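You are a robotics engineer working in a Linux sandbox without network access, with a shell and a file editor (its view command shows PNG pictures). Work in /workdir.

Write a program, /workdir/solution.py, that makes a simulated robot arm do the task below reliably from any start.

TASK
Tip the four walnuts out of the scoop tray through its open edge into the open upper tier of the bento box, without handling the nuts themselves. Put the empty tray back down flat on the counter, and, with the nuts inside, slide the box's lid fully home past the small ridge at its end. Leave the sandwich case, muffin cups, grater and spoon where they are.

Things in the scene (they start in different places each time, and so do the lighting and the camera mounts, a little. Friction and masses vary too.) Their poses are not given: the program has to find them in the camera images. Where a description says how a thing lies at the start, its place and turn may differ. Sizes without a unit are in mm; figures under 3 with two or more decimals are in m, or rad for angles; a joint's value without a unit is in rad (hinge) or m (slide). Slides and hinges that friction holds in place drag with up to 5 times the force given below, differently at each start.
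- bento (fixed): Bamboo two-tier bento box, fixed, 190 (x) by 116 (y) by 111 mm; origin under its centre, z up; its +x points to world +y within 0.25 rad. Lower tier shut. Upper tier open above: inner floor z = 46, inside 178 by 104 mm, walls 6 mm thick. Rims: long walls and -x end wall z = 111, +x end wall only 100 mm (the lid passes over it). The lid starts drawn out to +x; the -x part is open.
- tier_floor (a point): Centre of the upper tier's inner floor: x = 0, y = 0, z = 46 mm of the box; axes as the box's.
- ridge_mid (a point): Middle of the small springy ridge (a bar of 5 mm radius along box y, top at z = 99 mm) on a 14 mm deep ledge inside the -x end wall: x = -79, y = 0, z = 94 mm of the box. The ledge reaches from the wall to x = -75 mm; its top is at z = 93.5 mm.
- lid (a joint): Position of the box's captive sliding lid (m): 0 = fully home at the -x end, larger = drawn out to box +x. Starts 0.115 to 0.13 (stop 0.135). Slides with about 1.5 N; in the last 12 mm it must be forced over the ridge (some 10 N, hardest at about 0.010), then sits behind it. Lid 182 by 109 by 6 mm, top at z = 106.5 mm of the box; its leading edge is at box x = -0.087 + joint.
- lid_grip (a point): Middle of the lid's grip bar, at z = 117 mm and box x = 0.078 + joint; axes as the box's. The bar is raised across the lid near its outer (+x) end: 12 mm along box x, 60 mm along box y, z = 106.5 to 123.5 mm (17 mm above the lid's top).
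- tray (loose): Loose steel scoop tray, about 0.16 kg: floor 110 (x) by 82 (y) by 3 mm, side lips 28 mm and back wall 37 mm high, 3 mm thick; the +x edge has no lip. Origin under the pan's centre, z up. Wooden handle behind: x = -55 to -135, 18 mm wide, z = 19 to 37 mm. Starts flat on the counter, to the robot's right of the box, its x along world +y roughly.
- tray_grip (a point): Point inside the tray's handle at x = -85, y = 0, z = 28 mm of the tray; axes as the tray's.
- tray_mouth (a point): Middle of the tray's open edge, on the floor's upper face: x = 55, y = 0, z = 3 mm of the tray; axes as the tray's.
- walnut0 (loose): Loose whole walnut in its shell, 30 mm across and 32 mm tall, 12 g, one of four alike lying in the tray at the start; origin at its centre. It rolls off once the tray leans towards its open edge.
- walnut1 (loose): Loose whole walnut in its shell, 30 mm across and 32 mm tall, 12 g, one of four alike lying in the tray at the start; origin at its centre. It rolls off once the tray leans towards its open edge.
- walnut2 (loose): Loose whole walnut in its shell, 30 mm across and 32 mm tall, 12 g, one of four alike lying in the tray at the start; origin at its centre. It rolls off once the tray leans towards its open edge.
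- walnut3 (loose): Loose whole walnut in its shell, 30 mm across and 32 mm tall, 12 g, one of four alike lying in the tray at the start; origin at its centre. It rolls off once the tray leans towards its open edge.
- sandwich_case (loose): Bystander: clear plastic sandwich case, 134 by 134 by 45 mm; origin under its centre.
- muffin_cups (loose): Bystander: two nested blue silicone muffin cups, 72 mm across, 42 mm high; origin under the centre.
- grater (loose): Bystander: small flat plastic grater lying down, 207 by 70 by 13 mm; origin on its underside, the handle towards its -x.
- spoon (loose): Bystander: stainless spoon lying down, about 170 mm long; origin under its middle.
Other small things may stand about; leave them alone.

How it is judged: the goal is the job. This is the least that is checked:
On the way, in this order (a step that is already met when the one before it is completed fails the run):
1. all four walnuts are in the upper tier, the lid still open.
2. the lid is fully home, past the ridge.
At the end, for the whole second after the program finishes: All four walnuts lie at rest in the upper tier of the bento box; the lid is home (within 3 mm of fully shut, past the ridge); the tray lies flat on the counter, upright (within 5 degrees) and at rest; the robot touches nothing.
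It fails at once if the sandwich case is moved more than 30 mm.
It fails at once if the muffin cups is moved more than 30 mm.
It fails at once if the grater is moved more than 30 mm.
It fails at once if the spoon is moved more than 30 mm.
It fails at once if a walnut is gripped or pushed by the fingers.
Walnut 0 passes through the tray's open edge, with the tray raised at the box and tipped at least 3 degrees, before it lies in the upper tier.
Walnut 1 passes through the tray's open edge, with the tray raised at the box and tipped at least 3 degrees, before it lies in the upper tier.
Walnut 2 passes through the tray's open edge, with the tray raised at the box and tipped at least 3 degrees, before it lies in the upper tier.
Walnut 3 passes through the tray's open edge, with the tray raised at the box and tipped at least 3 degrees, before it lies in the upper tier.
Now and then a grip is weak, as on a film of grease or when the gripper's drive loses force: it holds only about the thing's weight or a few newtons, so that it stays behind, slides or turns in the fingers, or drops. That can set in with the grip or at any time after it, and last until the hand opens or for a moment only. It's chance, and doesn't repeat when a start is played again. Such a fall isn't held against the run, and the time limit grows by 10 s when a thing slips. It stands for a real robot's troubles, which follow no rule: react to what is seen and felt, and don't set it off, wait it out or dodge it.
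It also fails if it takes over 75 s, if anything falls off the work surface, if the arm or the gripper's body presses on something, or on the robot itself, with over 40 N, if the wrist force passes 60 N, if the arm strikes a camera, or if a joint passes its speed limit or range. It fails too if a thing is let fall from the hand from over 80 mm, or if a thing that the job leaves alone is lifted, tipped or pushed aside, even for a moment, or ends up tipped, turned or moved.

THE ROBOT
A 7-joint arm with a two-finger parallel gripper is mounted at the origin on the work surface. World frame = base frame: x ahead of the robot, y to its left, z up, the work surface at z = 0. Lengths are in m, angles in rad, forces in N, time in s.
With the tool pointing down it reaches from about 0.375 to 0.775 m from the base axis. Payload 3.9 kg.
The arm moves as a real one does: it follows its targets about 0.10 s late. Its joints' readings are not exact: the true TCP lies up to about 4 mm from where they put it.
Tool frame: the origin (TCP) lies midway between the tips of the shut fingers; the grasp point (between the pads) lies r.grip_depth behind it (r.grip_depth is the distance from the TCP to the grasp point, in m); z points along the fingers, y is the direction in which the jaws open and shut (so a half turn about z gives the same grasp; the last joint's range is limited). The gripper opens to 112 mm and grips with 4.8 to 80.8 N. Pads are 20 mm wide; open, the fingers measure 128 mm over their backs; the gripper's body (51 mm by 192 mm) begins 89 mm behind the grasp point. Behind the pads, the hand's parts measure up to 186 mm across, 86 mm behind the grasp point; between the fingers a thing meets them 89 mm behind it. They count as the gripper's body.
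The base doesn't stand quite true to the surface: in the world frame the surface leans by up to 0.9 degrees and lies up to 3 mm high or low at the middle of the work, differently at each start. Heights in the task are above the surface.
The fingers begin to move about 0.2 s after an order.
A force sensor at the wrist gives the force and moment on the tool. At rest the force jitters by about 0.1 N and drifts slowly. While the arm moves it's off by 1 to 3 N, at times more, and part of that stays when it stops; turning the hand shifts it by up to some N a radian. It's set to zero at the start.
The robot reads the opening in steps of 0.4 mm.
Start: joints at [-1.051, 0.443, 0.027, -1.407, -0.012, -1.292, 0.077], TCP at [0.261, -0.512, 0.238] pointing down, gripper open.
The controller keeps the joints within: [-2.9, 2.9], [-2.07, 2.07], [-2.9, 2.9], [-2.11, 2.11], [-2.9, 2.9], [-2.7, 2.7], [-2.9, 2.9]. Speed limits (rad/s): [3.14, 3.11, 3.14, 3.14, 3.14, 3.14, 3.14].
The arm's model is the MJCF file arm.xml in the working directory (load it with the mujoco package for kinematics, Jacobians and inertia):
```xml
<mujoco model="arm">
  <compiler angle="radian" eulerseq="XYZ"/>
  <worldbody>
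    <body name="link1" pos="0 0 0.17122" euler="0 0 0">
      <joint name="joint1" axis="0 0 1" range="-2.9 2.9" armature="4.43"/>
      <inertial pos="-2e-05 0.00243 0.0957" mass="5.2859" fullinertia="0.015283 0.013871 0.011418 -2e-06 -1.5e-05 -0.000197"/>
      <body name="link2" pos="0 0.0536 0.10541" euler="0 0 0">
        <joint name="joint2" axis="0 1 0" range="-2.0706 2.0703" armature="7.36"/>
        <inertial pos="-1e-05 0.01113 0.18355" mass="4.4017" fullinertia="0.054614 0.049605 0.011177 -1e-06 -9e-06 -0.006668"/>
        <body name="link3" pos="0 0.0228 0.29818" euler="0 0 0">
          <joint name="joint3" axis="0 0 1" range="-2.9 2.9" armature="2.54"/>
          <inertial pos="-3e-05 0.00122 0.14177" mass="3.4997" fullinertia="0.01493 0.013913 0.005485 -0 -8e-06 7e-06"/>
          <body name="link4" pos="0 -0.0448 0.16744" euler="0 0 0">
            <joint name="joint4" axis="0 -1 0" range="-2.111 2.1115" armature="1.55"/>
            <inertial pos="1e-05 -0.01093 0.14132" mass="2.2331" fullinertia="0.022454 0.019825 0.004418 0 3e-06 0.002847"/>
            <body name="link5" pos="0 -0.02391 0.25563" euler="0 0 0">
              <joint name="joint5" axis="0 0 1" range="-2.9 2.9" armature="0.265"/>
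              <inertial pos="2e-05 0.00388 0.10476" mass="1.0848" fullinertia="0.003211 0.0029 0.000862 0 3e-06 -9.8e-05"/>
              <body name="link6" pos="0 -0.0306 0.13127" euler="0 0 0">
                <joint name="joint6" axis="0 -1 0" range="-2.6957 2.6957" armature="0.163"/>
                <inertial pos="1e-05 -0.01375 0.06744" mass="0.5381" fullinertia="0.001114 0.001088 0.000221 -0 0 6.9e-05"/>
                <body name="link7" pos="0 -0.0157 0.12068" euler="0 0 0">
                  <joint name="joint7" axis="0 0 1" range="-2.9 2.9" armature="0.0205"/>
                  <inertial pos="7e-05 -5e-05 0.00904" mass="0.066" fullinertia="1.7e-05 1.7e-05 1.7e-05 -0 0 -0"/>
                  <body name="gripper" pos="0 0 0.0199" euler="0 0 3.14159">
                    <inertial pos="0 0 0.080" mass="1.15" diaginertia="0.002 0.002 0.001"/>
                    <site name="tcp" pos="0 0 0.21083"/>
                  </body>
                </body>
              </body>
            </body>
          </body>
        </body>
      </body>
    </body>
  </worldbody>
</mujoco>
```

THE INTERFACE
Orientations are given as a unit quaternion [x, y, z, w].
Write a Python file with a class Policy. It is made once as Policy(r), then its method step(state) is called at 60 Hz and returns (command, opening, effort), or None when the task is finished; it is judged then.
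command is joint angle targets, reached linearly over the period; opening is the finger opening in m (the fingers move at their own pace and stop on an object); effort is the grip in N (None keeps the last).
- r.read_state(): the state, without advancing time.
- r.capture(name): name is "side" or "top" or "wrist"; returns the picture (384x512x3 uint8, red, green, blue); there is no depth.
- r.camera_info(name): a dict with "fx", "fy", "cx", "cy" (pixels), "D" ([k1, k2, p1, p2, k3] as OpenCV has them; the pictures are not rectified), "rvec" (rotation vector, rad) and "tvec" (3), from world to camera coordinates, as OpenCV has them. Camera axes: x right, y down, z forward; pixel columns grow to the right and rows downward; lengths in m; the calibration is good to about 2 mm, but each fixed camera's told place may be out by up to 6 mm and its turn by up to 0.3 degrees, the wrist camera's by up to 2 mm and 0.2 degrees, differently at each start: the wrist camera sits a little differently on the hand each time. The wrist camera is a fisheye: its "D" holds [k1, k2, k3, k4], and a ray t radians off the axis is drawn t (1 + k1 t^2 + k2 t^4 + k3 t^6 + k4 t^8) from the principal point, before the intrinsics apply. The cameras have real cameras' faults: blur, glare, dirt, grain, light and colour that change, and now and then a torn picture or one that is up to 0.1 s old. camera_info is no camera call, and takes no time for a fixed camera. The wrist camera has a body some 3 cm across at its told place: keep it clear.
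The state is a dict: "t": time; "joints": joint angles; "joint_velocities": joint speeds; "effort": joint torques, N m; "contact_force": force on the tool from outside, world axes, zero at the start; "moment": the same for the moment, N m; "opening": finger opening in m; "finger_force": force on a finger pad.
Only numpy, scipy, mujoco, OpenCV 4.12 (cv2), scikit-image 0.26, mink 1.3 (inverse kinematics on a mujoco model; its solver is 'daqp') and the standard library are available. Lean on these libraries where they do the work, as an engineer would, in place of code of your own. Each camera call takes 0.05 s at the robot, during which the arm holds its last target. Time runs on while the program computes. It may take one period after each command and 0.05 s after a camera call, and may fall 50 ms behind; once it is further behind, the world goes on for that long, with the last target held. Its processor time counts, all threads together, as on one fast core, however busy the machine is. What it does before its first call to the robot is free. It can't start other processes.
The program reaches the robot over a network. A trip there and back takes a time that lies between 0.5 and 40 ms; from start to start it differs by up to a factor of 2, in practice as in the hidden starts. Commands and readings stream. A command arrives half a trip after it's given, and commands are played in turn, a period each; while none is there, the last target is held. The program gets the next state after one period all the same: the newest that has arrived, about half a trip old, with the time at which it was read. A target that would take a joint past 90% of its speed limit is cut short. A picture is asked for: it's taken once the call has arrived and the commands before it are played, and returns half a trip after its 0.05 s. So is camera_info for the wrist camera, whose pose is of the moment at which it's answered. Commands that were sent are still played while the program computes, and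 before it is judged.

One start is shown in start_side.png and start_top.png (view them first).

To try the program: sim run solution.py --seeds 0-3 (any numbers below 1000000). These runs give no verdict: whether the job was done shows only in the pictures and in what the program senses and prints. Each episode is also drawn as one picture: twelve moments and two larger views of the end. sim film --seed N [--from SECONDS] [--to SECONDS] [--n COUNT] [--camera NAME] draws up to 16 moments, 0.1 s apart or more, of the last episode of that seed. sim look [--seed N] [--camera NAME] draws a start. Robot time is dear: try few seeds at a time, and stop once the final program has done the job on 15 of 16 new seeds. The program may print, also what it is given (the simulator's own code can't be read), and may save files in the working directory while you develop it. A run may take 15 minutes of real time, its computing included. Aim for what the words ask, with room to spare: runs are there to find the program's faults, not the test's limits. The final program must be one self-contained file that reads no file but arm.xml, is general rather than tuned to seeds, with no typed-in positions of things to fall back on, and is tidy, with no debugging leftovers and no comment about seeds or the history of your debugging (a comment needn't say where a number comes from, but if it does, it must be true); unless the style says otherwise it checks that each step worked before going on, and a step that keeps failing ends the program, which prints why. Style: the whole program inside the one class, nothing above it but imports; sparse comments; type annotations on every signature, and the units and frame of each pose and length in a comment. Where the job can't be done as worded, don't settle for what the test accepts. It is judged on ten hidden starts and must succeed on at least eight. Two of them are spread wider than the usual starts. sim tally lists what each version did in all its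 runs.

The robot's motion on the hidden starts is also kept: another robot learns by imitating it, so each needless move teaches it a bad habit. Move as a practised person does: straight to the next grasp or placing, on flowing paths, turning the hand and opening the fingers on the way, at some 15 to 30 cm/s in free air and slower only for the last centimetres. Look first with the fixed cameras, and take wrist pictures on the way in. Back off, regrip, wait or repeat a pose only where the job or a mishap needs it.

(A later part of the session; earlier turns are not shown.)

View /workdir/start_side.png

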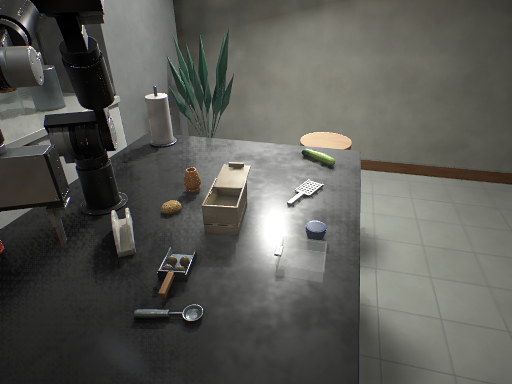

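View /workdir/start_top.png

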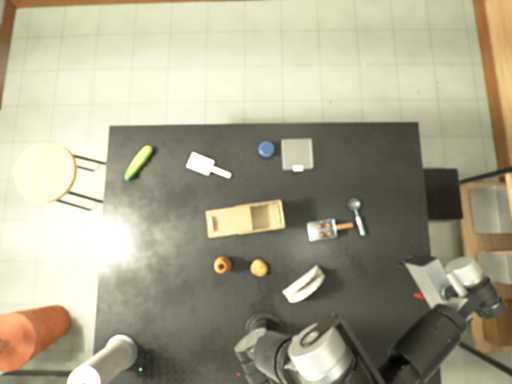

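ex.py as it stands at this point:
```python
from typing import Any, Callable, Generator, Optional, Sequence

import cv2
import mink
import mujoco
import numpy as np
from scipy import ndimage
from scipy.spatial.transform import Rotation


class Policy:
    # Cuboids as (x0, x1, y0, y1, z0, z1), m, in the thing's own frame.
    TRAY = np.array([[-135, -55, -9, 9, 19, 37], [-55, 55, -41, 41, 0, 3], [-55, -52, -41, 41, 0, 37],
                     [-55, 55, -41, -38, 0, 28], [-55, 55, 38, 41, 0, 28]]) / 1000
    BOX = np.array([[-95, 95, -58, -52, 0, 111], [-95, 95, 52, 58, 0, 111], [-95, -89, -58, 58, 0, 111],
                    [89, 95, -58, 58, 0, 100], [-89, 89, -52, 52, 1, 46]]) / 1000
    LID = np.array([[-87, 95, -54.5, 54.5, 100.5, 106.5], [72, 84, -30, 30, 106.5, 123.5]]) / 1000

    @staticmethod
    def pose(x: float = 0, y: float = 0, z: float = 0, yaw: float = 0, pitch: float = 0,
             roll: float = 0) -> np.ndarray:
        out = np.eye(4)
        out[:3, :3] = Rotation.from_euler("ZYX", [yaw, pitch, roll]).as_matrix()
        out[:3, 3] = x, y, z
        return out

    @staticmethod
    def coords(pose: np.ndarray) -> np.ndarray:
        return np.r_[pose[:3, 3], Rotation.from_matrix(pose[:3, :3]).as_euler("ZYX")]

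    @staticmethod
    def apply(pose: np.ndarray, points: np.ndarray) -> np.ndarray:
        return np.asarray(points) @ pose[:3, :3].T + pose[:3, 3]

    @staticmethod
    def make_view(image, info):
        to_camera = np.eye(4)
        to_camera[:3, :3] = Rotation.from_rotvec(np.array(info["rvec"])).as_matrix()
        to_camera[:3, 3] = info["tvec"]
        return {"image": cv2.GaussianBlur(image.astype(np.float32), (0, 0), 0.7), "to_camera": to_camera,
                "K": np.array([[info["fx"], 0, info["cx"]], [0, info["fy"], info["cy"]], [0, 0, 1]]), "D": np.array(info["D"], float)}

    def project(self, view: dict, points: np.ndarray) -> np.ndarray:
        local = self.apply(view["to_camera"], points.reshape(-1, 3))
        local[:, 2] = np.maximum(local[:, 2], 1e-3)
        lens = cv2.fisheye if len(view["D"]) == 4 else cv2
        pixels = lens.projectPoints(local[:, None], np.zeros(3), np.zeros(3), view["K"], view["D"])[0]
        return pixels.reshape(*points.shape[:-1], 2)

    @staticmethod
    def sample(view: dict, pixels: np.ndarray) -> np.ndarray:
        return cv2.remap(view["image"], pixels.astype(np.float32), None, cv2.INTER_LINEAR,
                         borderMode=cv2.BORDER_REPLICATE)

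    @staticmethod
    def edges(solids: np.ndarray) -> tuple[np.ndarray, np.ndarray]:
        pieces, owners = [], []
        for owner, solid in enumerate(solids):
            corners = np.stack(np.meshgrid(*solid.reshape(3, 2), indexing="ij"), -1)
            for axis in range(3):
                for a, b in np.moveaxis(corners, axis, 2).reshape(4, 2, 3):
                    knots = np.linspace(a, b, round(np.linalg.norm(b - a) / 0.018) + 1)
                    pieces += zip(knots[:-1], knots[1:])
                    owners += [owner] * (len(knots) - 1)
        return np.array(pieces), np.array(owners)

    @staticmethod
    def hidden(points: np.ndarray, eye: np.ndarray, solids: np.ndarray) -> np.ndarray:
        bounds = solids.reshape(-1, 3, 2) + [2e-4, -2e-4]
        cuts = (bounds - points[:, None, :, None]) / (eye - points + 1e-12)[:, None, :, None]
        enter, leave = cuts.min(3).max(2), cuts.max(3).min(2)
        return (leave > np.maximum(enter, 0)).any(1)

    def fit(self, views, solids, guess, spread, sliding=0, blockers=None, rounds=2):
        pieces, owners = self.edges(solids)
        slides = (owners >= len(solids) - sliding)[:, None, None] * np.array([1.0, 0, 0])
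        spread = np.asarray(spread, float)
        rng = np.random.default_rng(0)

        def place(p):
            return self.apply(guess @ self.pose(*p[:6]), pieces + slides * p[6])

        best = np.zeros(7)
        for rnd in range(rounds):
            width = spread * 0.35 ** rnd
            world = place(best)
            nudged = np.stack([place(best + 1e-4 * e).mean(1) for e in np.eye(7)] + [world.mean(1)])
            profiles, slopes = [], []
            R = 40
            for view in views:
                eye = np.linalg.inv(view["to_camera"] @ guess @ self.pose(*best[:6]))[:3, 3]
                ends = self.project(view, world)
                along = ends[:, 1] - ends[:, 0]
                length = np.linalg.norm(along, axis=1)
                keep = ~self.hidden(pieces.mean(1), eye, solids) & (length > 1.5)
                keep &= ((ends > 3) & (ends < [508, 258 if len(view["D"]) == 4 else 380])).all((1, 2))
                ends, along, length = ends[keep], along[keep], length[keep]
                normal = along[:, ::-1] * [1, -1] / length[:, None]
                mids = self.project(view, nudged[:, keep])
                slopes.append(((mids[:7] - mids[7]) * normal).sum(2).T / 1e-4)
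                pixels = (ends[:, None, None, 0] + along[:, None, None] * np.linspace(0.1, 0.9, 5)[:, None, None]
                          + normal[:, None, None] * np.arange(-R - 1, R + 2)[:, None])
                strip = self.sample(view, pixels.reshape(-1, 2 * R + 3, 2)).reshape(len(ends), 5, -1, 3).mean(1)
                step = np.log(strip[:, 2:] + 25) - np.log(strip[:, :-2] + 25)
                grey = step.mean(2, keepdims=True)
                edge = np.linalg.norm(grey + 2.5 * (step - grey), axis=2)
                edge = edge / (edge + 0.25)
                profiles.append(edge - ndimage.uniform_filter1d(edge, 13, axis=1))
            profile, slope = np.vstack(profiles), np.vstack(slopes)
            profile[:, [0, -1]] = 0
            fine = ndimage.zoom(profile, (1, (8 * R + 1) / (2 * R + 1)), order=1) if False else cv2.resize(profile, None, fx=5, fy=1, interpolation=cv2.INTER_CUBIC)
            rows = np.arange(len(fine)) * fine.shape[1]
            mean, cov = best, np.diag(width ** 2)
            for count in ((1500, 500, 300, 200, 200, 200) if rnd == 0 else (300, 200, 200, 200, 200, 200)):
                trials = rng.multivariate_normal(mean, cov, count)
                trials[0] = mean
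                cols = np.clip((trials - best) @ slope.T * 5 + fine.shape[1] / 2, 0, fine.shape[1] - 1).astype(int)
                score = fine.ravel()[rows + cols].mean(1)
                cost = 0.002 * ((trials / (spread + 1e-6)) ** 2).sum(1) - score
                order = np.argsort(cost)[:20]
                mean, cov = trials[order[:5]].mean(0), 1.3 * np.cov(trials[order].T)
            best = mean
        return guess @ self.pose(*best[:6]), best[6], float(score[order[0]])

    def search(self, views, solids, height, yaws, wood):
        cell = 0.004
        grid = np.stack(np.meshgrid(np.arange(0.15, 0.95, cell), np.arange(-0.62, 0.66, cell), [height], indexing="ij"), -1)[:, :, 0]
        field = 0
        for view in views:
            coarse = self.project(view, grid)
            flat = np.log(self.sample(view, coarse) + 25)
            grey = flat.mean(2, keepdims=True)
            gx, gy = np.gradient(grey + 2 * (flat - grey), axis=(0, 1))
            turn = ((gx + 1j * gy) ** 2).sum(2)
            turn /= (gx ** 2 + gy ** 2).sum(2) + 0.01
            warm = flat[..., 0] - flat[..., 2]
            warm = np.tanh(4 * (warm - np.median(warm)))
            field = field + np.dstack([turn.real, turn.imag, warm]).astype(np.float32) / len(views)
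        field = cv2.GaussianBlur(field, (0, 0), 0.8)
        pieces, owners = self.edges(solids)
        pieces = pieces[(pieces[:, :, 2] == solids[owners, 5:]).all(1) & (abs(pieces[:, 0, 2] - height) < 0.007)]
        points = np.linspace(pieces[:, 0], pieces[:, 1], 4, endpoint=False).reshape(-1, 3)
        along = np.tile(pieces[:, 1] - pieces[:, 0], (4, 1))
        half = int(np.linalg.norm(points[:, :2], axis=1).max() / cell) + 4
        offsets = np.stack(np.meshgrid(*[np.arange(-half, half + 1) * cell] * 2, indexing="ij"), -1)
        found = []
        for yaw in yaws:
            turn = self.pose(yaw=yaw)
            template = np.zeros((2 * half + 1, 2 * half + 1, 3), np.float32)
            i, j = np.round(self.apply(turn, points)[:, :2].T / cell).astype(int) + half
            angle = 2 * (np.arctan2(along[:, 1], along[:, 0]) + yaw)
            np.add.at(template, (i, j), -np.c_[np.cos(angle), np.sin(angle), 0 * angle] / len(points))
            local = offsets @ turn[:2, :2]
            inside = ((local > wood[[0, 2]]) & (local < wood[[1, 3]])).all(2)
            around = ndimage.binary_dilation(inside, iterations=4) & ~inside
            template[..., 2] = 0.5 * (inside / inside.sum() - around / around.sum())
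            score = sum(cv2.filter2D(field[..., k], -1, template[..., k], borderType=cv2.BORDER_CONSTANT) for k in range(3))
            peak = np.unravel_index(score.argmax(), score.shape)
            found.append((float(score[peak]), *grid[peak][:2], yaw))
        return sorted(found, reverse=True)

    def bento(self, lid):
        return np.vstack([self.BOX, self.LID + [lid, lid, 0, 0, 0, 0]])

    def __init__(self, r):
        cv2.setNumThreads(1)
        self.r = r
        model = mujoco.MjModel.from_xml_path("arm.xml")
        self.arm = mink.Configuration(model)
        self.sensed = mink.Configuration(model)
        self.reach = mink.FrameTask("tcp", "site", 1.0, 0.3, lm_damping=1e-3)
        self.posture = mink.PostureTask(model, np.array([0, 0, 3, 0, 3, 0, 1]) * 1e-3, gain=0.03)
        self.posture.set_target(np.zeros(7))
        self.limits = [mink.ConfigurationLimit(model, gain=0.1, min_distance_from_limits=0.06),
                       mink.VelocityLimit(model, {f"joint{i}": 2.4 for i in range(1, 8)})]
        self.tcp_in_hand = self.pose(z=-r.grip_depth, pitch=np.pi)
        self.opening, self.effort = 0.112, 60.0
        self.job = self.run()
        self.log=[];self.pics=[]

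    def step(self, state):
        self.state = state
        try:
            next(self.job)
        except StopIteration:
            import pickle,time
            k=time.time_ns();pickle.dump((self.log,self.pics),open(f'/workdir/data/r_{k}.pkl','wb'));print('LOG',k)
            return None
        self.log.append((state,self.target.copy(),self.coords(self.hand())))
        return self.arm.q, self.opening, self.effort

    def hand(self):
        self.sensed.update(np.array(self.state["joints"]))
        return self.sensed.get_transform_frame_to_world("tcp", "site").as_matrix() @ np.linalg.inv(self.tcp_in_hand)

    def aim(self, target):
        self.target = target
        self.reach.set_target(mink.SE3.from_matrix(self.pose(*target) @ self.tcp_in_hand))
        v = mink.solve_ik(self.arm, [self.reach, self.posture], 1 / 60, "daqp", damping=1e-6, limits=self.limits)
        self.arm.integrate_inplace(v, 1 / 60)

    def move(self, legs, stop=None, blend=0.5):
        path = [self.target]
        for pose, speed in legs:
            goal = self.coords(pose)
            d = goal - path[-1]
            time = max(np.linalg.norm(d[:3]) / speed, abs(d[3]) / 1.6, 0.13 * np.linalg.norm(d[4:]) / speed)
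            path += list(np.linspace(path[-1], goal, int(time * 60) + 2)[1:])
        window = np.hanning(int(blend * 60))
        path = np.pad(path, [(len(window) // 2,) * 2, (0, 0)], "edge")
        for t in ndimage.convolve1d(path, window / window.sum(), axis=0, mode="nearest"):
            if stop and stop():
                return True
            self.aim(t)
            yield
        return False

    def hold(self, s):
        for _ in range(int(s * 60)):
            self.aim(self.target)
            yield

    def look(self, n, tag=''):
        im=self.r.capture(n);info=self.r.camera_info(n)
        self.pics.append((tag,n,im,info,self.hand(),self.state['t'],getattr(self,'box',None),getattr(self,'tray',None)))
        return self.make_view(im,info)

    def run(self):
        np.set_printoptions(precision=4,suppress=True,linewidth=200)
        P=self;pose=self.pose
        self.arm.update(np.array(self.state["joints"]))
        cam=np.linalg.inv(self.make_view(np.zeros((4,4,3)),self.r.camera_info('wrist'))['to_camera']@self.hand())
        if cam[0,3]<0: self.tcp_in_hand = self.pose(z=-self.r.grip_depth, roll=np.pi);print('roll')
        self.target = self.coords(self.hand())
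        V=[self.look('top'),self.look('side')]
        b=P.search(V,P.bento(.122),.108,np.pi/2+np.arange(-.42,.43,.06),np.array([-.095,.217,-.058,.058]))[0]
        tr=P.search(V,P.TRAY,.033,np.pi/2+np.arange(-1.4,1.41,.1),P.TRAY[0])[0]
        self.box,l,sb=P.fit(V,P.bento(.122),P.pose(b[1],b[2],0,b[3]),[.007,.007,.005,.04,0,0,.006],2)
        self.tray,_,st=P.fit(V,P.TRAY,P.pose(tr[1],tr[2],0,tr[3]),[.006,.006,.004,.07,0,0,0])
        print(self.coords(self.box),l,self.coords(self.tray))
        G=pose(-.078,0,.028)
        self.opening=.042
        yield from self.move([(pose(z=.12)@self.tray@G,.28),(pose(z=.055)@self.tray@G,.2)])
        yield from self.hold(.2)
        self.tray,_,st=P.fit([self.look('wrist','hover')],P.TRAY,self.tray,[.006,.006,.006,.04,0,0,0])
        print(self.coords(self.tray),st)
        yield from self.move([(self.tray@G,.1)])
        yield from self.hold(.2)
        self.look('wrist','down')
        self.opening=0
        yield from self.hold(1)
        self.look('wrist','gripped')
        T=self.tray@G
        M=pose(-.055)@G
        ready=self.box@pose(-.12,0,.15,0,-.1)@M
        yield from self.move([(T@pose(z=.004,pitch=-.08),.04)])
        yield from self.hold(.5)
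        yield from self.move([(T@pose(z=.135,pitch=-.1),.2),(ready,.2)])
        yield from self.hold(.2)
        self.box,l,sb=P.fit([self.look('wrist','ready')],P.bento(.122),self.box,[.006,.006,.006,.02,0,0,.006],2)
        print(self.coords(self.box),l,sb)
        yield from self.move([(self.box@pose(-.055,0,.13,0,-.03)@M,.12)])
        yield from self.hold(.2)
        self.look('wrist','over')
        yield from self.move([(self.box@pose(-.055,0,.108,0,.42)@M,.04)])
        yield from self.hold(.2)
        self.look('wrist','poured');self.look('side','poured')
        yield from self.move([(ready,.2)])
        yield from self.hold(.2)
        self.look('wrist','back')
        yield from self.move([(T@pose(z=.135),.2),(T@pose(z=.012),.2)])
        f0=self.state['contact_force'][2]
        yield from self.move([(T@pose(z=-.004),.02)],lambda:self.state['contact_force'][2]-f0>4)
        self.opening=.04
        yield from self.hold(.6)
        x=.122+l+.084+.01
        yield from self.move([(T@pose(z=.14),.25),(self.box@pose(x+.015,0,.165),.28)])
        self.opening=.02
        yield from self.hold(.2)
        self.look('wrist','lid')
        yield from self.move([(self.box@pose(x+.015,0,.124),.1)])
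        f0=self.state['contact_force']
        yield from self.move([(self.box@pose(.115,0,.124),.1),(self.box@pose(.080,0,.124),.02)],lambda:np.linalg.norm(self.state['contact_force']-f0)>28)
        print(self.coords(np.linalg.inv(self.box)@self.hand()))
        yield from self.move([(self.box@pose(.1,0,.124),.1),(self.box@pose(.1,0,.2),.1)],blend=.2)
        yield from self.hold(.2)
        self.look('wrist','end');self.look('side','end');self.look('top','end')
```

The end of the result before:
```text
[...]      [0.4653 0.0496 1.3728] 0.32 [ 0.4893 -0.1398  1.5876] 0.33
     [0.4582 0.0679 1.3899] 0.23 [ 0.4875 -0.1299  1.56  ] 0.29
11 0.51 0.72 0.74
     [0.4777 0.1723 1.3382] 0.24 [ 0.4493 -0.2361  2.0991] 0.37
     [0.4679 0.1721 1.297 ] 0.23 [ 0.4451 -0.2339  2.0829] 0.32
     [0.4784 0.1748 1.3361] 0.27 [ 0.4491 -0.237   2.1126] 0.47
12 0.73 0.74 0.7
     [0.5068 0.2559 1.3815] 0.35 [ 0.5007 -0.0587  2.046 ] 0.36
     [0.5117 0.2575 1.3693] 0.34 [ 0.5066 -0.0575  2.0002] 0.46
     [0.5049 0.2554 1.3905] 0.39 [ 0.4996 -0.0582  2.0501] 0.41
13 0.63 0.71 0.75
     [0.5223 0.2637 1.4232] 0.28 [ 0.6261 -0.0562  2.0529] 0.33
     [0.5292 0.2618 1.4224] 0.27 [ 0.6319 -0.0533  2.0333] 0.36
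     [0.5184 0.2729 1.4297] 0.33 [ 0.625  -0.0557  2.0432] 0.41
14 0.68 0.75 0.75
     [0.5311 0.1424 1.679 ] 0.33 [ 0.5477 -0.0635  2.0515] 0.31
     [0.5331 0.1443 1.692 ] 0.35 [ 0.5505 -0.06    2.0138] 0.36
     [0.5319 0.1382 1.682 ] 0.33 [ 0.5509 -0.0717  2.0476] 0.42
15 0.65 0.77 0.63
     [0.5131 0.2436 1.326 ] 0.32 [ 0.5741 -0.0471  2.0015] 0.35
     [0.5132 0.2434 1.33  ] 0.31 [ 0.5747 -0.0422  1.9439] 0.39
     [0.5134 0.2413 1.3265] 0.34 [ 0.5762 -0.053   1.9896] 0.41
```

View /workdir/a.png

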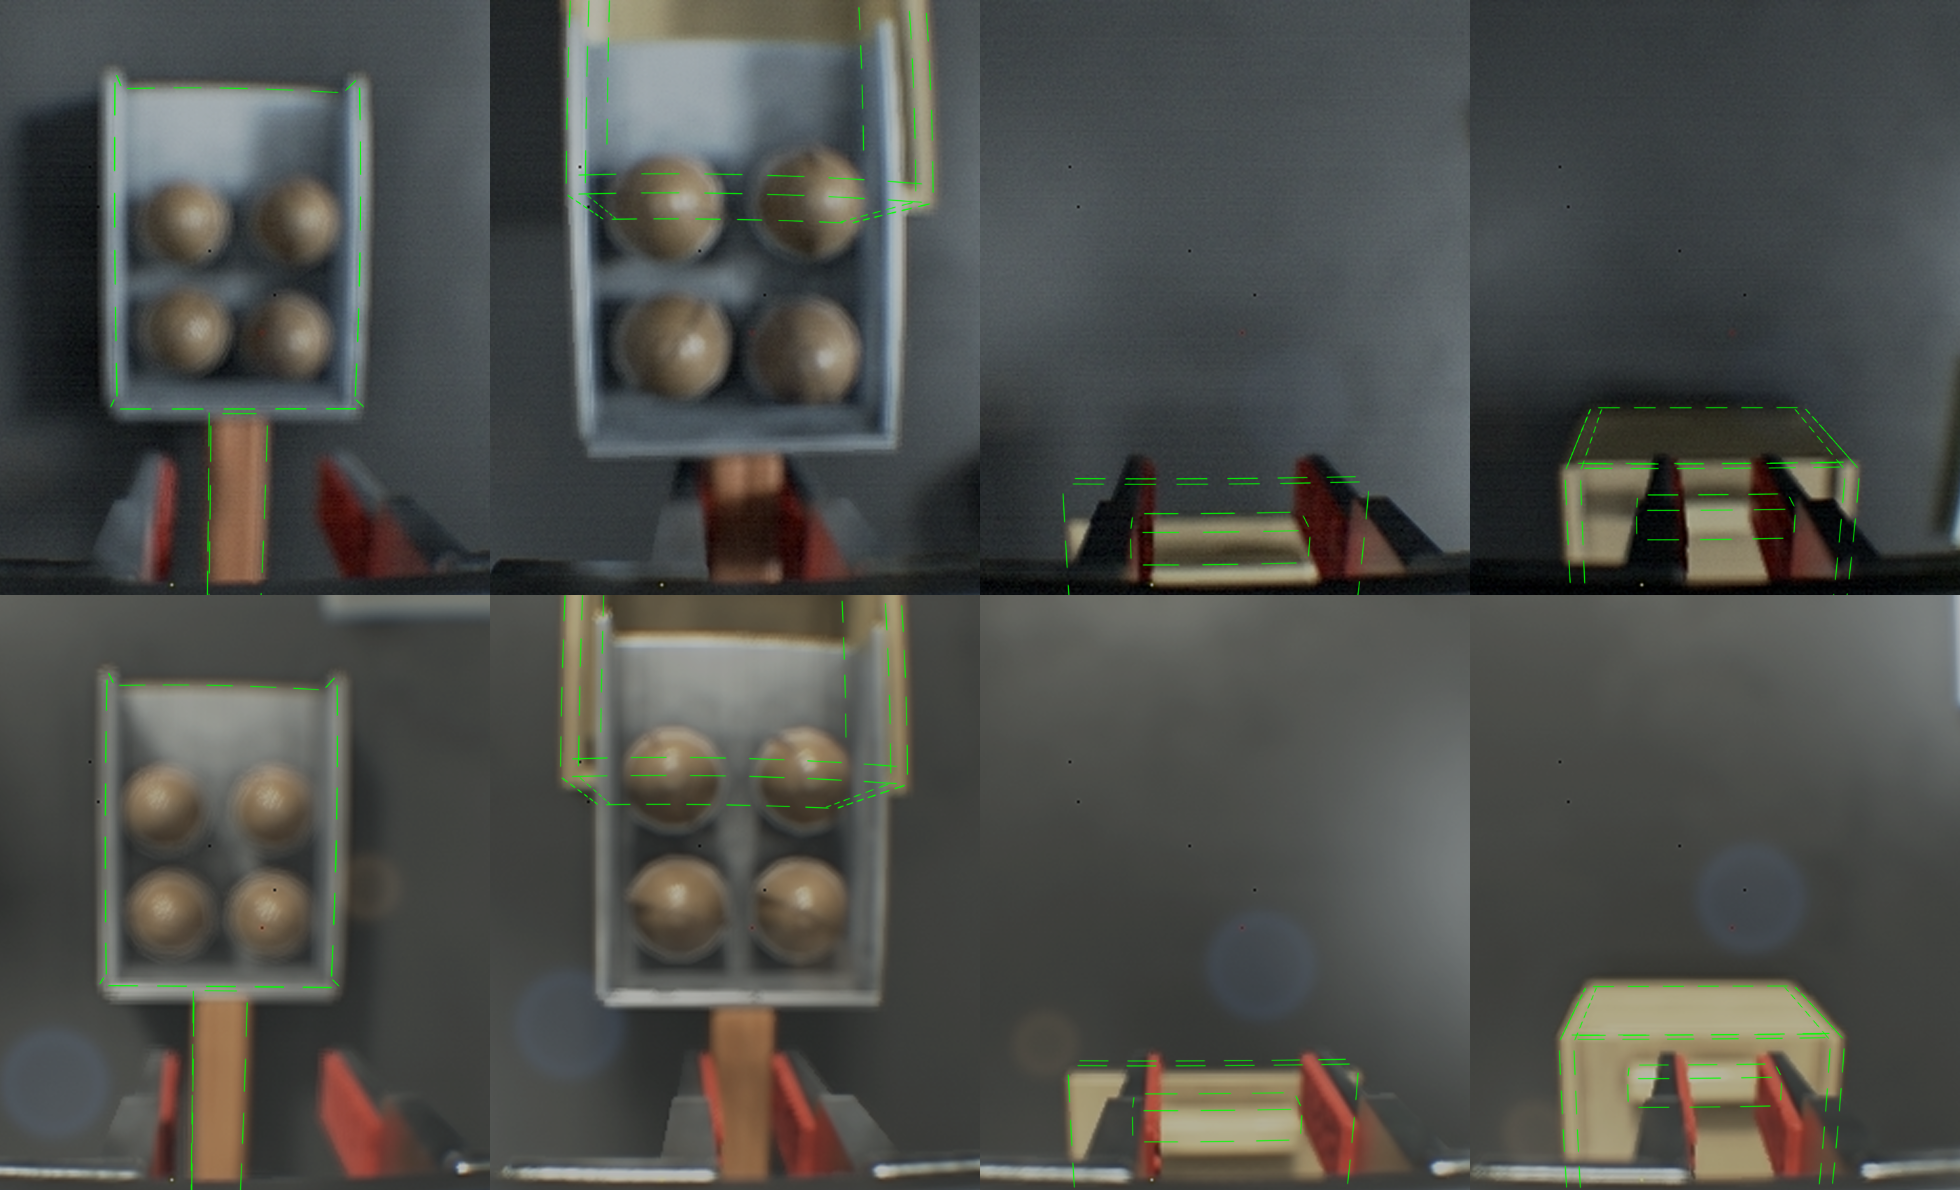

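```bash
cd /workdir; cat > const.txt <<'E'
    LID_OPEN = 0.122  # m, middle of the lid's starting range
    GRASP = (-0.075, 0.0, 0.027)  # m, tray frame: on the handle, close to the pan
    MOUTH = 0.055  # m, tray x of the open edge
    POUR_X = -0.052  # m, box x of the open edge while pouring
    CLEAR = 0.133  # m, height above the counter at which the tray clears the box
    LEAN = -0.1  # rad, pitch of the full tray in transit
    AJAR = 0.034  # m, finger opening around the handle
    FIRM, LOOSE = 75.0, 14.0  # N, grips that hold the tray level and let it pivot
    TRIES = 3
    RATE = 60  # Hz

    class Failure(Exception):
        """A step that cannot be completed."""

    def __init__(self, r: Any) -> None:
        cv2.setNumThreads(1)
        self.r = r
        self.random = np.random.default_rng(0)
        model = mujoco.MjModel.from_xml_path("arm.xml")
        model.jnt_range[3, 1] = -0.35  # rad, keeps the elbow bent
        self.arm, self.sensed = mink.Configuration(model), mink.Configuration(model)
        self.reach = mink.FrameTask("tcp", "site", position_cost=1.0, orientation_cost=0.06)
        self.posture = mink.PostureTask(model, np.array([0, 0, 2, 0, 2, 0, 0.7]) * 1e-3, gain=0.03)
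        self.posture.set_target(np.zeros(7))
        self.limits = [mink.ConfigurationLimit(model, gain=0.1, min_distance_from_limits=0.05),
                       mink.VelocityLimit(model, {f"joint{i}": 2.2 for i in range(1, 8)})]
        self.tcp = self.pose(z=-r.grip_depth, roll=np.pi)  # hand frame
        self.state: dict[str, Any] = {}
        self.recent: deque[np.ndarray] = deque(maxlen=6)
        self.hand = np.eye(4)  # as measured
        self.target = np.zeros(6)  # commanded hand pose, as in `coords`
        self.opening, self.effort = self.AJAR, self.FIRM
        self.box, self.tray = np.eye(4), np.eye(4)  # the tray's pose is its place on the counter
        self.held = np.eye(4)  # tray pose in the hand frame
        self.nut_colour = 0.0
        self.job = self.run()

    def step(self, state: dict[str, Any]) -> Optional[tuple[np.ndarray, float, float]]:
        """Joint targets (rad), opening (m) and grip (N), or None when finished."""
        self.sense(state)
        try:
            next(self.job)
        except StopIteration:
            return None
        except self.Failure as reason:
            print(f"Stopped: {reason}")
            return None
        return self.arm.q, self.opening, self.effort

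E
cat > look.txt <<'E'

    def look(self, name: str) -> dict[str, Any]:
        """A picture in linear light with its calibration (`to_camera`: world to camera frame, m)."""
        image, info = self.r.capture(name), self.r.camera_info(name)
        to_camera = self.pose(*info["tvec"])
        to_camera[:3, :3] = Rotation.from_rotvec(np.array(info["rvec"])).as_matrix()
        light = cv2.LUT(image, np.linspace(0, 1, 256, dtype=np.float32) ** 2.2)
        return {"light": cv2.GaussianBlur(light, (0, 0), 1.4 if name == "wrist" else 0.7),
                "wrist": name == "wrist", "to_camera": to_camera, "D": np.array(info["D"], float),
                "K": np.array([[info["fx"], 0, info["cx"]], [0, info["fy"], info["cy"]], [0, 0, 1]])}

E
cat > body.txt <<'E'

    def brownness(self, view: dict[str, Any], tray: np.ndarray) -> float:
        """How much browner than the steel the brownest nut-sized spot in the tray (world pose) is."""
        spots = np.dstack(np.meshgrid(np.arange(-50, 52, 2), np.arange(-34, 35, 2), 20, indexing="ij")) / 1000
        colour = np.log(self.sample(view, self.project(view, self.apply(tray, spots))) + 0.01)
        warm = colour[..., 0] - colour[..., 2]
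        return float(ndimage.uniform_filter(warm, 9)[4:-4, 4:-4].max() - np.percentile(warm, 20))

    def survey(self) -> Iterator[None]:
        """Finds the box and the tray with the fixed cameras."""
        solids = self.bento(self.LID_OPEN)
        footprint = np.array([solids[:, 0].min(), solids[:, 1].max(), solids[:, 2].min(), solids[:, 3].max()])
        for _ in range(self.TRIES):
            views = [self.look("top"), self.look("side")]
            box, box_score = self.search(views, solids, footprint, 0.108, np.pi / 2 + np.linspace(-0.35, 0.35, 11))
            tray, tray_score = self.search(views, self.TRAY, self.TRAY[0], 0.033, np.pi / 2 + np.linspace(-1.4, 1.4, 25))
            if min(box_score, tray_score) > 0.35:
                self.box = self.fit(views, solids, box, [0.007, 0.007, 0, 0.04, 0, 0])[0]
                self.tray = self.fit(views, self.TRAY, tray, [0.006, 0.006, 0, 0.07, 0, 0])[0]
                return
            yield from self.wait(0.2)
        raise self.Failure("the fixed cameras do not show the box and the tray")

    def see_resting_tray(self) -> Optional[dict[str, Any]]:
        """Updates the tray's place on the counter; returns the wrist picture, or None if it isn't there."""
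        for attempt in range(self.TRIES):
            view = self.look("wrist")
            doubt = 0.007 + 0.004 * attempt  # m
            tray, score = self.fit([view], self.TRAY, self.tray, [doubt, doubt, 0.004, 6 * doubt, 0, 0])
            if score > 0.33:
                self.tray = tray
                return view
        return None

    def see_held_tray(self) -> Optional[dict[str, Any]]:
        """Updates the tray's pose in the hand; returns the wrist picture, or None if the hand is empty."""
        for _ in range(self.TRIES):
            if not self.holding():
                return None
            view = self.look("wrist")
            tray, score = self.fit([view], self.TRAY, self.hand @ self.held, [0.003, 0.002, 0.005, 0.015, 0.05, 0.01])
            if score < 0.4:
                turned = [self.hand @ self.pose(pitch=pitch) @ np.linalg.inv(self.pose(*self.GRASP))
                          for pitch in np.arange(0, 1.6, 0.15)]
                tray, score = max((self.fit([view], self.TRAY, guess, [0.01, 0.002, 0.006, 0.015, 0.07, 0.01])
                                   for guess in turned), key=lambda found: found[1])
            if score > 0.25:
                self.held = np.linalg.inv(self.hand) @ tray
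                return view
        raise self.Failure("the wrist camera cannot make out the tray in the hand")

    def has_nuts(self, view: dict[str, Any]) -> bool:
        return self.brownness(view, self.hand @ self.held) > 0.5 * self.nut_colour

    # ---- Feeling and moving ----

    def sense(self, state: dict[str, Any]) -> None:
        self.state = state
        self.sensed.update(np.array(state["joints"]))
        tcp = self.sensed.get_transform_frame_to_world("tcp", "site").as_matrix()
        self.hand = tcp @ np.linalg.inv(self.tcp)
        twist = (self.sensed.get_frame_jacobian("tcp", "site") @ state["joint_velocities"]).reshape(2, 3) @ tcp[:3, :3].T
        self.recent.append(np.vstack([np.full(3, state["t"]), twist, state["contact_force"], state["moment"]]))

    def force(self) -> np.ndarray:
        """Smoothed force on the tool (N, world axes)."""
        return np.array(self.recent)[-3:, 3].mean(0)

    def load(self) -> float:
        """Moment of the tray's weight about the jaw axis (N m), free of the hand's tilt and acceleration."""
        times, velocity, spin, _, moment = np.swapaxes(self.recent, 0, 1)
        span = max(times[-1, 0] - times[0, 0], 1 / self.RATE)
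        ahead, jaws = self.hand[:3, 0], self.hand[:3, 1]
        felt = (velocity[-1] - velocity[0]) / span + [0, 0, 9.81]
        first_moment, inertia = 0.162, 0.013  # kg m and kg m^2 of hand and tray about the sensor
        return float(moment.mean(0) @ jaws - first_moment * felt @ ahead - inertia * (spin[-1] - spin[0]) @ jaws / span)

    def holding(self) -> bool:
        return 0.013 < self.state["opening"] < 0.026

    def slipping(self) -> bool:
        """Whether the tray should be borne level by the hand and is not."""
        raised = self.hand[2, 3] > self.tray[2, 3] + self.GRASP[2] + 0.006
        return not self.holding() or (raised and self.load() < 0.04)

    def aim(self, target: np.ndarray) -> None:
        """Steers the joints towards a hand pose (world frame, as in `coords`)."""
        self.target = target
        self.reach.set_target(mink.SE3.from_matrix(self.pose(*target) @ self.tcp))
        period = 1 / self.RATE
        rates = mink.solve_ik(self.arm, [self.reach, self.posture], period, "daqp", damping=1e-5, limits=self.limits)
        self.arm.integrate_inplace(rates, period)

    def move(self, legs: Sequence[tuple[np.ndarray, float]], stop: Optional[Callable[[], bool]] = None,
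             blend: float = 0.6) -> Generator[None, None, bool]:
        """Flows through (world hand pose, m/s) legs, rounding corners over `blend` s. True if `stop` cut it short."""
        path = [self.target]
        for pose, speed in legs:
            change = self.coords(pose) - path[-1]
            seconds = max(np.linalg.norm(change[:3]) / speed, abs(change[3]) / 1.7, 0.13 * abs(change[4]) / speed)
            path += list(np.linspace(path[-1], path[-1] + change, int(seconds * self.RATE) + 2)[1:])
        half = int(blend * self.RATE / 2)
        window = np.sqrt(np.hanning(2 * half + 3)[1:-1])
        padded = np.pad(path, [(half, half), (0, 0)], "edge")
        for target in ndimage.convolve1d(padded, window / window.sum(), axis=0, mode="nearest")[1:]:
            if stop and stop():
                return True
            self.aim(target)
            yield
        return False

    def wait(self, seconds: float, until: Optional[Callable[[], bool]] = None) -> Generator[None, None, bool]:
        for _ in range(round(seconds * self.RATE)):
            if until and until():
                return True
            self.aim(self.target)
            yield
        return False

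    def climb(self, low: np.ndarray, high: np.ndarray, outline: np.ndarray) -> list[np.ndarray]:
        """Two world hand poses between `low` and `high` that take `outline` (m, hand frame) over clutter and box."""
        start, end = self.coords(low), self.coords(high)
        to_box = np.linalg.inv(self.box)
        for way in np.linspace(start, end, 16)[:12]:
            x, y, _ = self.apply(to_box @ self.pose(*way), outline).T
            if np.hypot(np.minimum(x + 0.095, 0), np.maximum(abs(y) - 0.058, 0)).min() < 0.05:
                break
        way[2] = end[2]
        return [self.pose(z=0.065) @ low, self.pose(*way)]

    def tray_outline(self) -> np.ndarray:
        """Points across the held tray (m, hand frame)."""
        return self.apply(self.held, np.mgrid[-0.135:0.055:7j, -0.041:0.041:3j, 0:1].reshape(3, -1).T)

    def over_box(self, height: float, pitch: float, x: float = POUR_X) -> np.ndarray:
        """World hand pose that puts the tray's open edge at `x` and `height` (m, box frame) with `pitch` (rad)."""
        return self.box @ self.pose(x, 0, height, 0, pitch) @ self.pose(-self.MOUTH) @ np.linalg.inv(self.held)

    # ---- The job ----

    def run(self) -> Iterator[None]:
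        self.arm.update(np.array(self.state["joints"]))
        self.target = self.coords(self.hand)
        yield from self.survey()
        yield from self.bring_tray()
        yield from self.pour()
        yield from self.return_tray()
        yield from self.shut_lid()
        print("Done: tray emptied into the box and put back, lid home.")

    def bring_tray(self) -> Iterator[None]:
        """Takes the tray by its handle and carries it to the box."""
        grasp = self.tray @ self.pose(*self.GRASP)
        yield from self.move([(grasp @ self.pose(z=0.09), 0.28), (grasp @ self.pose(z=0.05), 0.2)])
        for _ in range(self.TRIES):
            view = self.see_resting_tray()
            if view is None:
                raise self.Failure("the wrist camera does not find the tray on the counter")
            self.nut_colour = self.brownness(view, self.tray)
            self.held = np.linalg.inv(self.pose(*self.GRASP))
            grasp = self.tray @ self.pose(*self.GRASP)
            yield from self.move([(grasp, 0.11)], blend=0.4)
            self.opening, self.effort = 0.0, self.FIRM
            yield from self.wait(0.8, lambda: self.state["finger_force"] > 0.5 * self.FIRM)
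            yield from self.wait(0.05)
            if self.holding():
                lifted = grasp @ self.pose(z=0.009, pitch=self.LEAN)
                above = self.over_box(self.CLEAR + 0.006, self.LEAN / 2)
                way = [(pose, 0.24) for pose in (*self.climb(lifted, above, self.tray_outline()), above)]
                if not (yield from self.move([(lifted, 0.03), *way], self.slipping)):
                    return
                print("The tray slipped in the fingers.")
                if self.hand[2, 3] > grasp[2, 3] + 0.04:
                    yield from self.wait(1.0)
                    self.see_held_tray()
                    raise self.Failure("slip in transit")
                yield from self.move([(grasp, 0.1)], blend=0.2)
                yield from self.wait(0.15)
            yield from self.release()
        raise self.Failure("the fingers cannot keep hold of the handle")

    def release(self) -> Iterator[None]:
        self.opening = self.AJAR
        if not (yield from self.wait(1.5, lambda: self.state["opening"] > self.AJAR - 0.006)):
            raise self.Failure("the fingers do not open")

    def pour(self) -> Iterator[None]:
        """Lines the tray up with the box's rim and tips it until it is empty."""
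        view = self.see_held_tray()
        if view is not None:
            cover = [(self.hand @ self.held, self.TRAY + [-0.002, 0.002, -0.004, 0.004, 0, 0])]
            box, score = self.fit([view], self.bento(self.LID_OPEN), self.box, [0.005, 0.005, 0.003, 0.008, 0, 0], cover)
            if score > 0.1:
                self.box = box
        for pitch in (0.5, 0.68, 0.85):
            yield from self.move([(self.over_box(0.108, pitch), 0.06)], blend=0.5)
            yield from self.wait(0.25)
            view = self.see_held_tray()
            if view is None or not self.has_nuts(view):
                return
        raise self.Failure("a walnut does not leave the tray")

    def return_tray(self) -> Iterator[None]:
        """Sets the tray down where it was taken from."""
        down = self.tray @ np.linalg.inv(self.held)
        way = self.climb(down, self.over_box(self.CLEAR, 0, -0.07), self.tray_outline())[::-1]
        legs = [(pose, 0.24) for pose in (*way, self.pose(z=0.012) @ down)]
        near = lambda: self.hand[2, 3] < down[2, 3] + 0.012
        stopped = yield from self.move([(self.over_box(self.CLEAR, 0.1, -0.07), 0.09), *legs, (self.pose(z=-0.006) @ down, 0.03)],
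                             lambda: self.force()[2] > 1.5 and self.load() < 0 if near() else self.target[4] < 0.1 and self.slipping())
        if not near():
            yield from self.wait(1.0)
            self.see_held_tray()
            raise self.Failure("slip on return")
        yield from self.release()
        if self.see_resting_tray() is None:
            raise self.Failure("the tray does not lie flat where it was put down")

    def shut_lid(self) -> Iterator[None]:
        """Pushes the lid's bar with the fingertips until the lid has passed the ridge and meets its stop."""
        home, height = 0.094, 0.124  # m, box x and z of the hand against the bar of the shut lid
        start = home + 0.145
        above = self.box @ self.pose(start - 0.01, 0, height + 0.04)
        rise, entry = self.climb(self.pose(*self.target), above, np.zeros((1, 3)))
        approach = [(rise, 0.22), (entry, 0.28), (above, 0.28), (self.box @ self.pose(start + 0.008, 0, height + 0.02), 0.15),
                    (self.box @ self.pose(start + 0.004, 0, height), 0.07)]
        trace: list[tuple[float, float]] = []  # hand's box x (m) and the push (N)

        def clicked() -> bool:
            x, push = np.array(trace).T
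            ridge, valley = push[abs(x - x[-1] - 0.0105) < 0.004], push[abs(x - x[-1] - 0.0035) < 0.003]
            return len(ridge) > 0 and len(valley) > 0 and valley.min() + 4 < ridge.max() < push[-1] - 3

        def stalled() -> bool:
            x, _, z = self.apply(np.linalg.inv(self.box), self.hand[:3, 3])
            if x < home - 0.03 or z > height + 0.015:
                return False
            trace.append((x, self.force() @ self.box[:3, 0]))
            return np.linalg.norm(self.force()) > 34 or (x < home + 0.015 and clicked())

        for _ in range(self.TRIES):
            trace.clear()
            yield from self.move([*approach, (self.box @ self.pose(home + 0.018, 0, height), 0.13),
                                  (self.box @ self.pose(home - 0.035, 0, height), 0.03)], stalled, 0.5)
            shut = bool(trace) and trace[-1][0] < home + 0.015 and clicked()
            x = self.apply(np.linalg.inv(self.box), self.hand[:3, 3])[0]
            back = (self.box @ self.pose(x + 0.008, 0, height), 0.08)
            if shut:
                yield from self.move([back, (self.box @ self.pose(x + 0.02, 0, height + 0.04), 0.15)], blend=0.35)
                return
            yield from self.move([back], blend=0.3)
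            approach = []
        raise self.Failure("the lid does not click home")
E
python - <<'E'
s=open('vis.py').read()
for k,f in [('#CONST\n','const.txt'),('#LOOK\n','look.txt'),('#BODY\n','body.txt')]: s=s.replace(k,open(f).read())
open('solution.py','w').write(s)
E
rm const.txt look.txt body.txt
cat > devtail.py <<'E'

Base=Policy
class Tap:
    def __init__(s,r):s.r=r;s.grip_depth=r.grip_depth
    def capture(s,n):s.im=s.r.capture(n);return s.im
    def camera_info(s,n):s.info=s.r.camera_info(n);return s.info
class Policy(Base):
    def __init__(s,r):
        np.set_printoptions(precision=4,suppress=True,linewidth=200)
        super().__init__(Tap(r));s.log=[];s.pics=[];s.fits=[];s.ph=None;s.t0={};s.weak=0
    def phase(s):
        g=s.job.gi_yieldfrom if not s.job.gi_running else None
        return g.__name__ if g else s.ph
    def look(s,n):
        v=super().look(n);s.pics.append((s.ph,n,s.r.im,s.r.info,s.hand,s.state['t'],[],None));return v
    def fit(s,views,solids,guess,spread,cover=()):
        X,sc=super().fit(views,solids,guess,spread,cover);s.pics[-1][6].append((solids,X,sc,guess,spread));return X,sc
    def search(s,*a):
        X,sc=super().search(*a);print('search %.2f'%sc,end=' ');return X,sc
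    def brownness(s,*a):
        b=super().brownness(*a);print('brown %.2f'%b,end=' ');return b
    def inject(s,o):return o
    def step(s,st):
        o=super().step(st);s.ph=s.phase();s.t0.setdefault(s.ph,st['t'])
        s.log.append((st,s.target.copy(),s.coords(s.hand),s.load(),s.ph))
        if o is None:
            import pickle,time
            print({k:round(v,1) for k,v in s.t0.items()})
            for p in s.pics:
                F=p[6] if len(p[6])<4 else [max(p[6],key=lambda f:f[2])]
                for so,X,sc,g,sp in F:
                    print('%.1f'%p[5],p[1],'tray' if len(so)==5 else 'box ','%.2f'%sc,len(p[6]),s.coords(X)[:5],'d',(s.coords(np.linalg.inv(g)@X)[:5]*1e3).round())
            k=time.time_ns();pickle.dump((s.log,s.pics),open(f'/workdir/data/r_{k}.pkl','wb'));print('LOG',k)
            return None
        return s.inject(o)
E
cat > kin.py <<'E'
import numpy as np,types,time
from solution import Policy
np.set_printoptions(precision=3,suppress=True,linewidth=200)
class K(Policy):
    def survey(s):
        yield
    def see_resting_tray(s):return {}
    def see_held_tray(s):return {}
    def brownness(s,*a):return 0
    def has_nuts(s,v):return False
    def fit(s,v,so,g,*a):return g,1
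    def holding(s):return True
    def load(s):return .1
for b,t in [((.56,.23,1.7),(.56,-.18,1.75)),((.40,.15,1.32),(.42,-.3,2.6)),((.66,.28,1.32),(.66,-.28,2.5)),((.42,.2,1.32),(.42,-.05,.5)),((.68,.0,1.8),(.45,-.3,.5)),((.5,.2,1.5),(.45,-.24,2.2))]:
    P=K(types.SimpleNamespace(grip_depth=.0115));P.box=P.pose(b[0],b[1],0,b[2]);P.tray=P.pose(t[0],t[1],0,t[2])
    q=np.array([-1.051,.443,.027,-1.407,-.012,-1.292,.077]);Q=[q];E=[];n=0;D=[]
    while 1:
        t0=time.time();o=P.step(dict(t=n/60,joints=q,joint_velocities=q*0,contact_force=np.zeros(3),moment=np.zeros(3),opening=P.opening,finger_force=70));n+=1;D.append(time.time()-t0)
        if o is None:break
        q=o[0].copy();Q.append(q);E.append(P.coords(P.arm.get_transform_frame_to_world('tcp','site').as_matrix()@np.linalg.inv(P.tcp))-P.target)
    Q=np.array(Q);print(round(n/60,1),'err',abs(np.array(E)).max(0),abs(np.array(E)).argmax(0)/60,'\n  v',abs(np.diff(Q,axis=0)).max(0)*60,'q',abs(Q).max(0),'a',abs(np.diff(Q,2,axis=0)).max()*3600,max(D))
E
python kin.py
```

```text
Stopped: the lid does not click home
24.5 err [0. 0. 0. 0. 0. 0.] [1.467 0.617 8.6   1.7   8.683 8.6  ] 
  v [0.631 0.323 0.275 0.573 0.569 0.341 1.17 ] q [1.051 0.794 0.428 1.635 0.476 1.292 2.058] a 2.8891397048284846 0.003288745880126953
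Stopped: the lid does not click home
25.3 err [0.    0.    0.    0.    0.    0.001] [10.     6.167 10.75  10.75   6.1    6.233] 
  v [1.933 0.435 1.603 0.49  0.944 0.476 1.832] q [1.051 0.691 0.573 2.061 0.364 1.292 2.85 ] a 10.97026363783104 0.0030846595764160156
Stopped: the lid does not click home
26.5 err [0.002 0.002 0.    0.004 0.1   0.082] [16.667 16.633 16.65  16.683 16.667 16.667] 
  v [1.085 0.513 2.2   2.2   2.2   0.651 1.456] q [1.051 1.284 1.706 1.427 1.596 1.87  2.819] a 122.96137080183263 0.0030601024627685547
Stopped: the lid does not click home
22.6 err [0.    0.    0.    0.    0.001 0.001] [3.917 8.833 8.8   7.95  3.933 3.967] 
  v [1.813 0.844 1.288 0.697 1.202 0.495 0.936] q [1.051 0.814 1.085 2.061 1.073 1.292 1.674] a 11.247785414137667 0.0029315948486328125
Stopped: the lid does not click home
24.1 err [0. 0. 0. 0. 0. 0.] [0.95  0.7   8.167 5.05  8.15  8.167] 
  v [0.573 0.41  0.369 0.76  0.504 0.442 1.189] q [1.051 0.857 0.409 1.905 0.5   1.427 1.881] a 3.1783954134955827 0.003050565719604492
Stopped: the lid does not click home
25.0 err [0. 0. 0. 0. 0. 0.] [14.65   0.617  8.95   8.933  9.267  9.   ] 
  v [0.705 0.345 0.255 0.595 0.566 0.446 1.311] q [1.051 0.735 0.455 1.831 0.458 1.292 2.594] a 3.2578582551593835 0.0029380321502685547
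```

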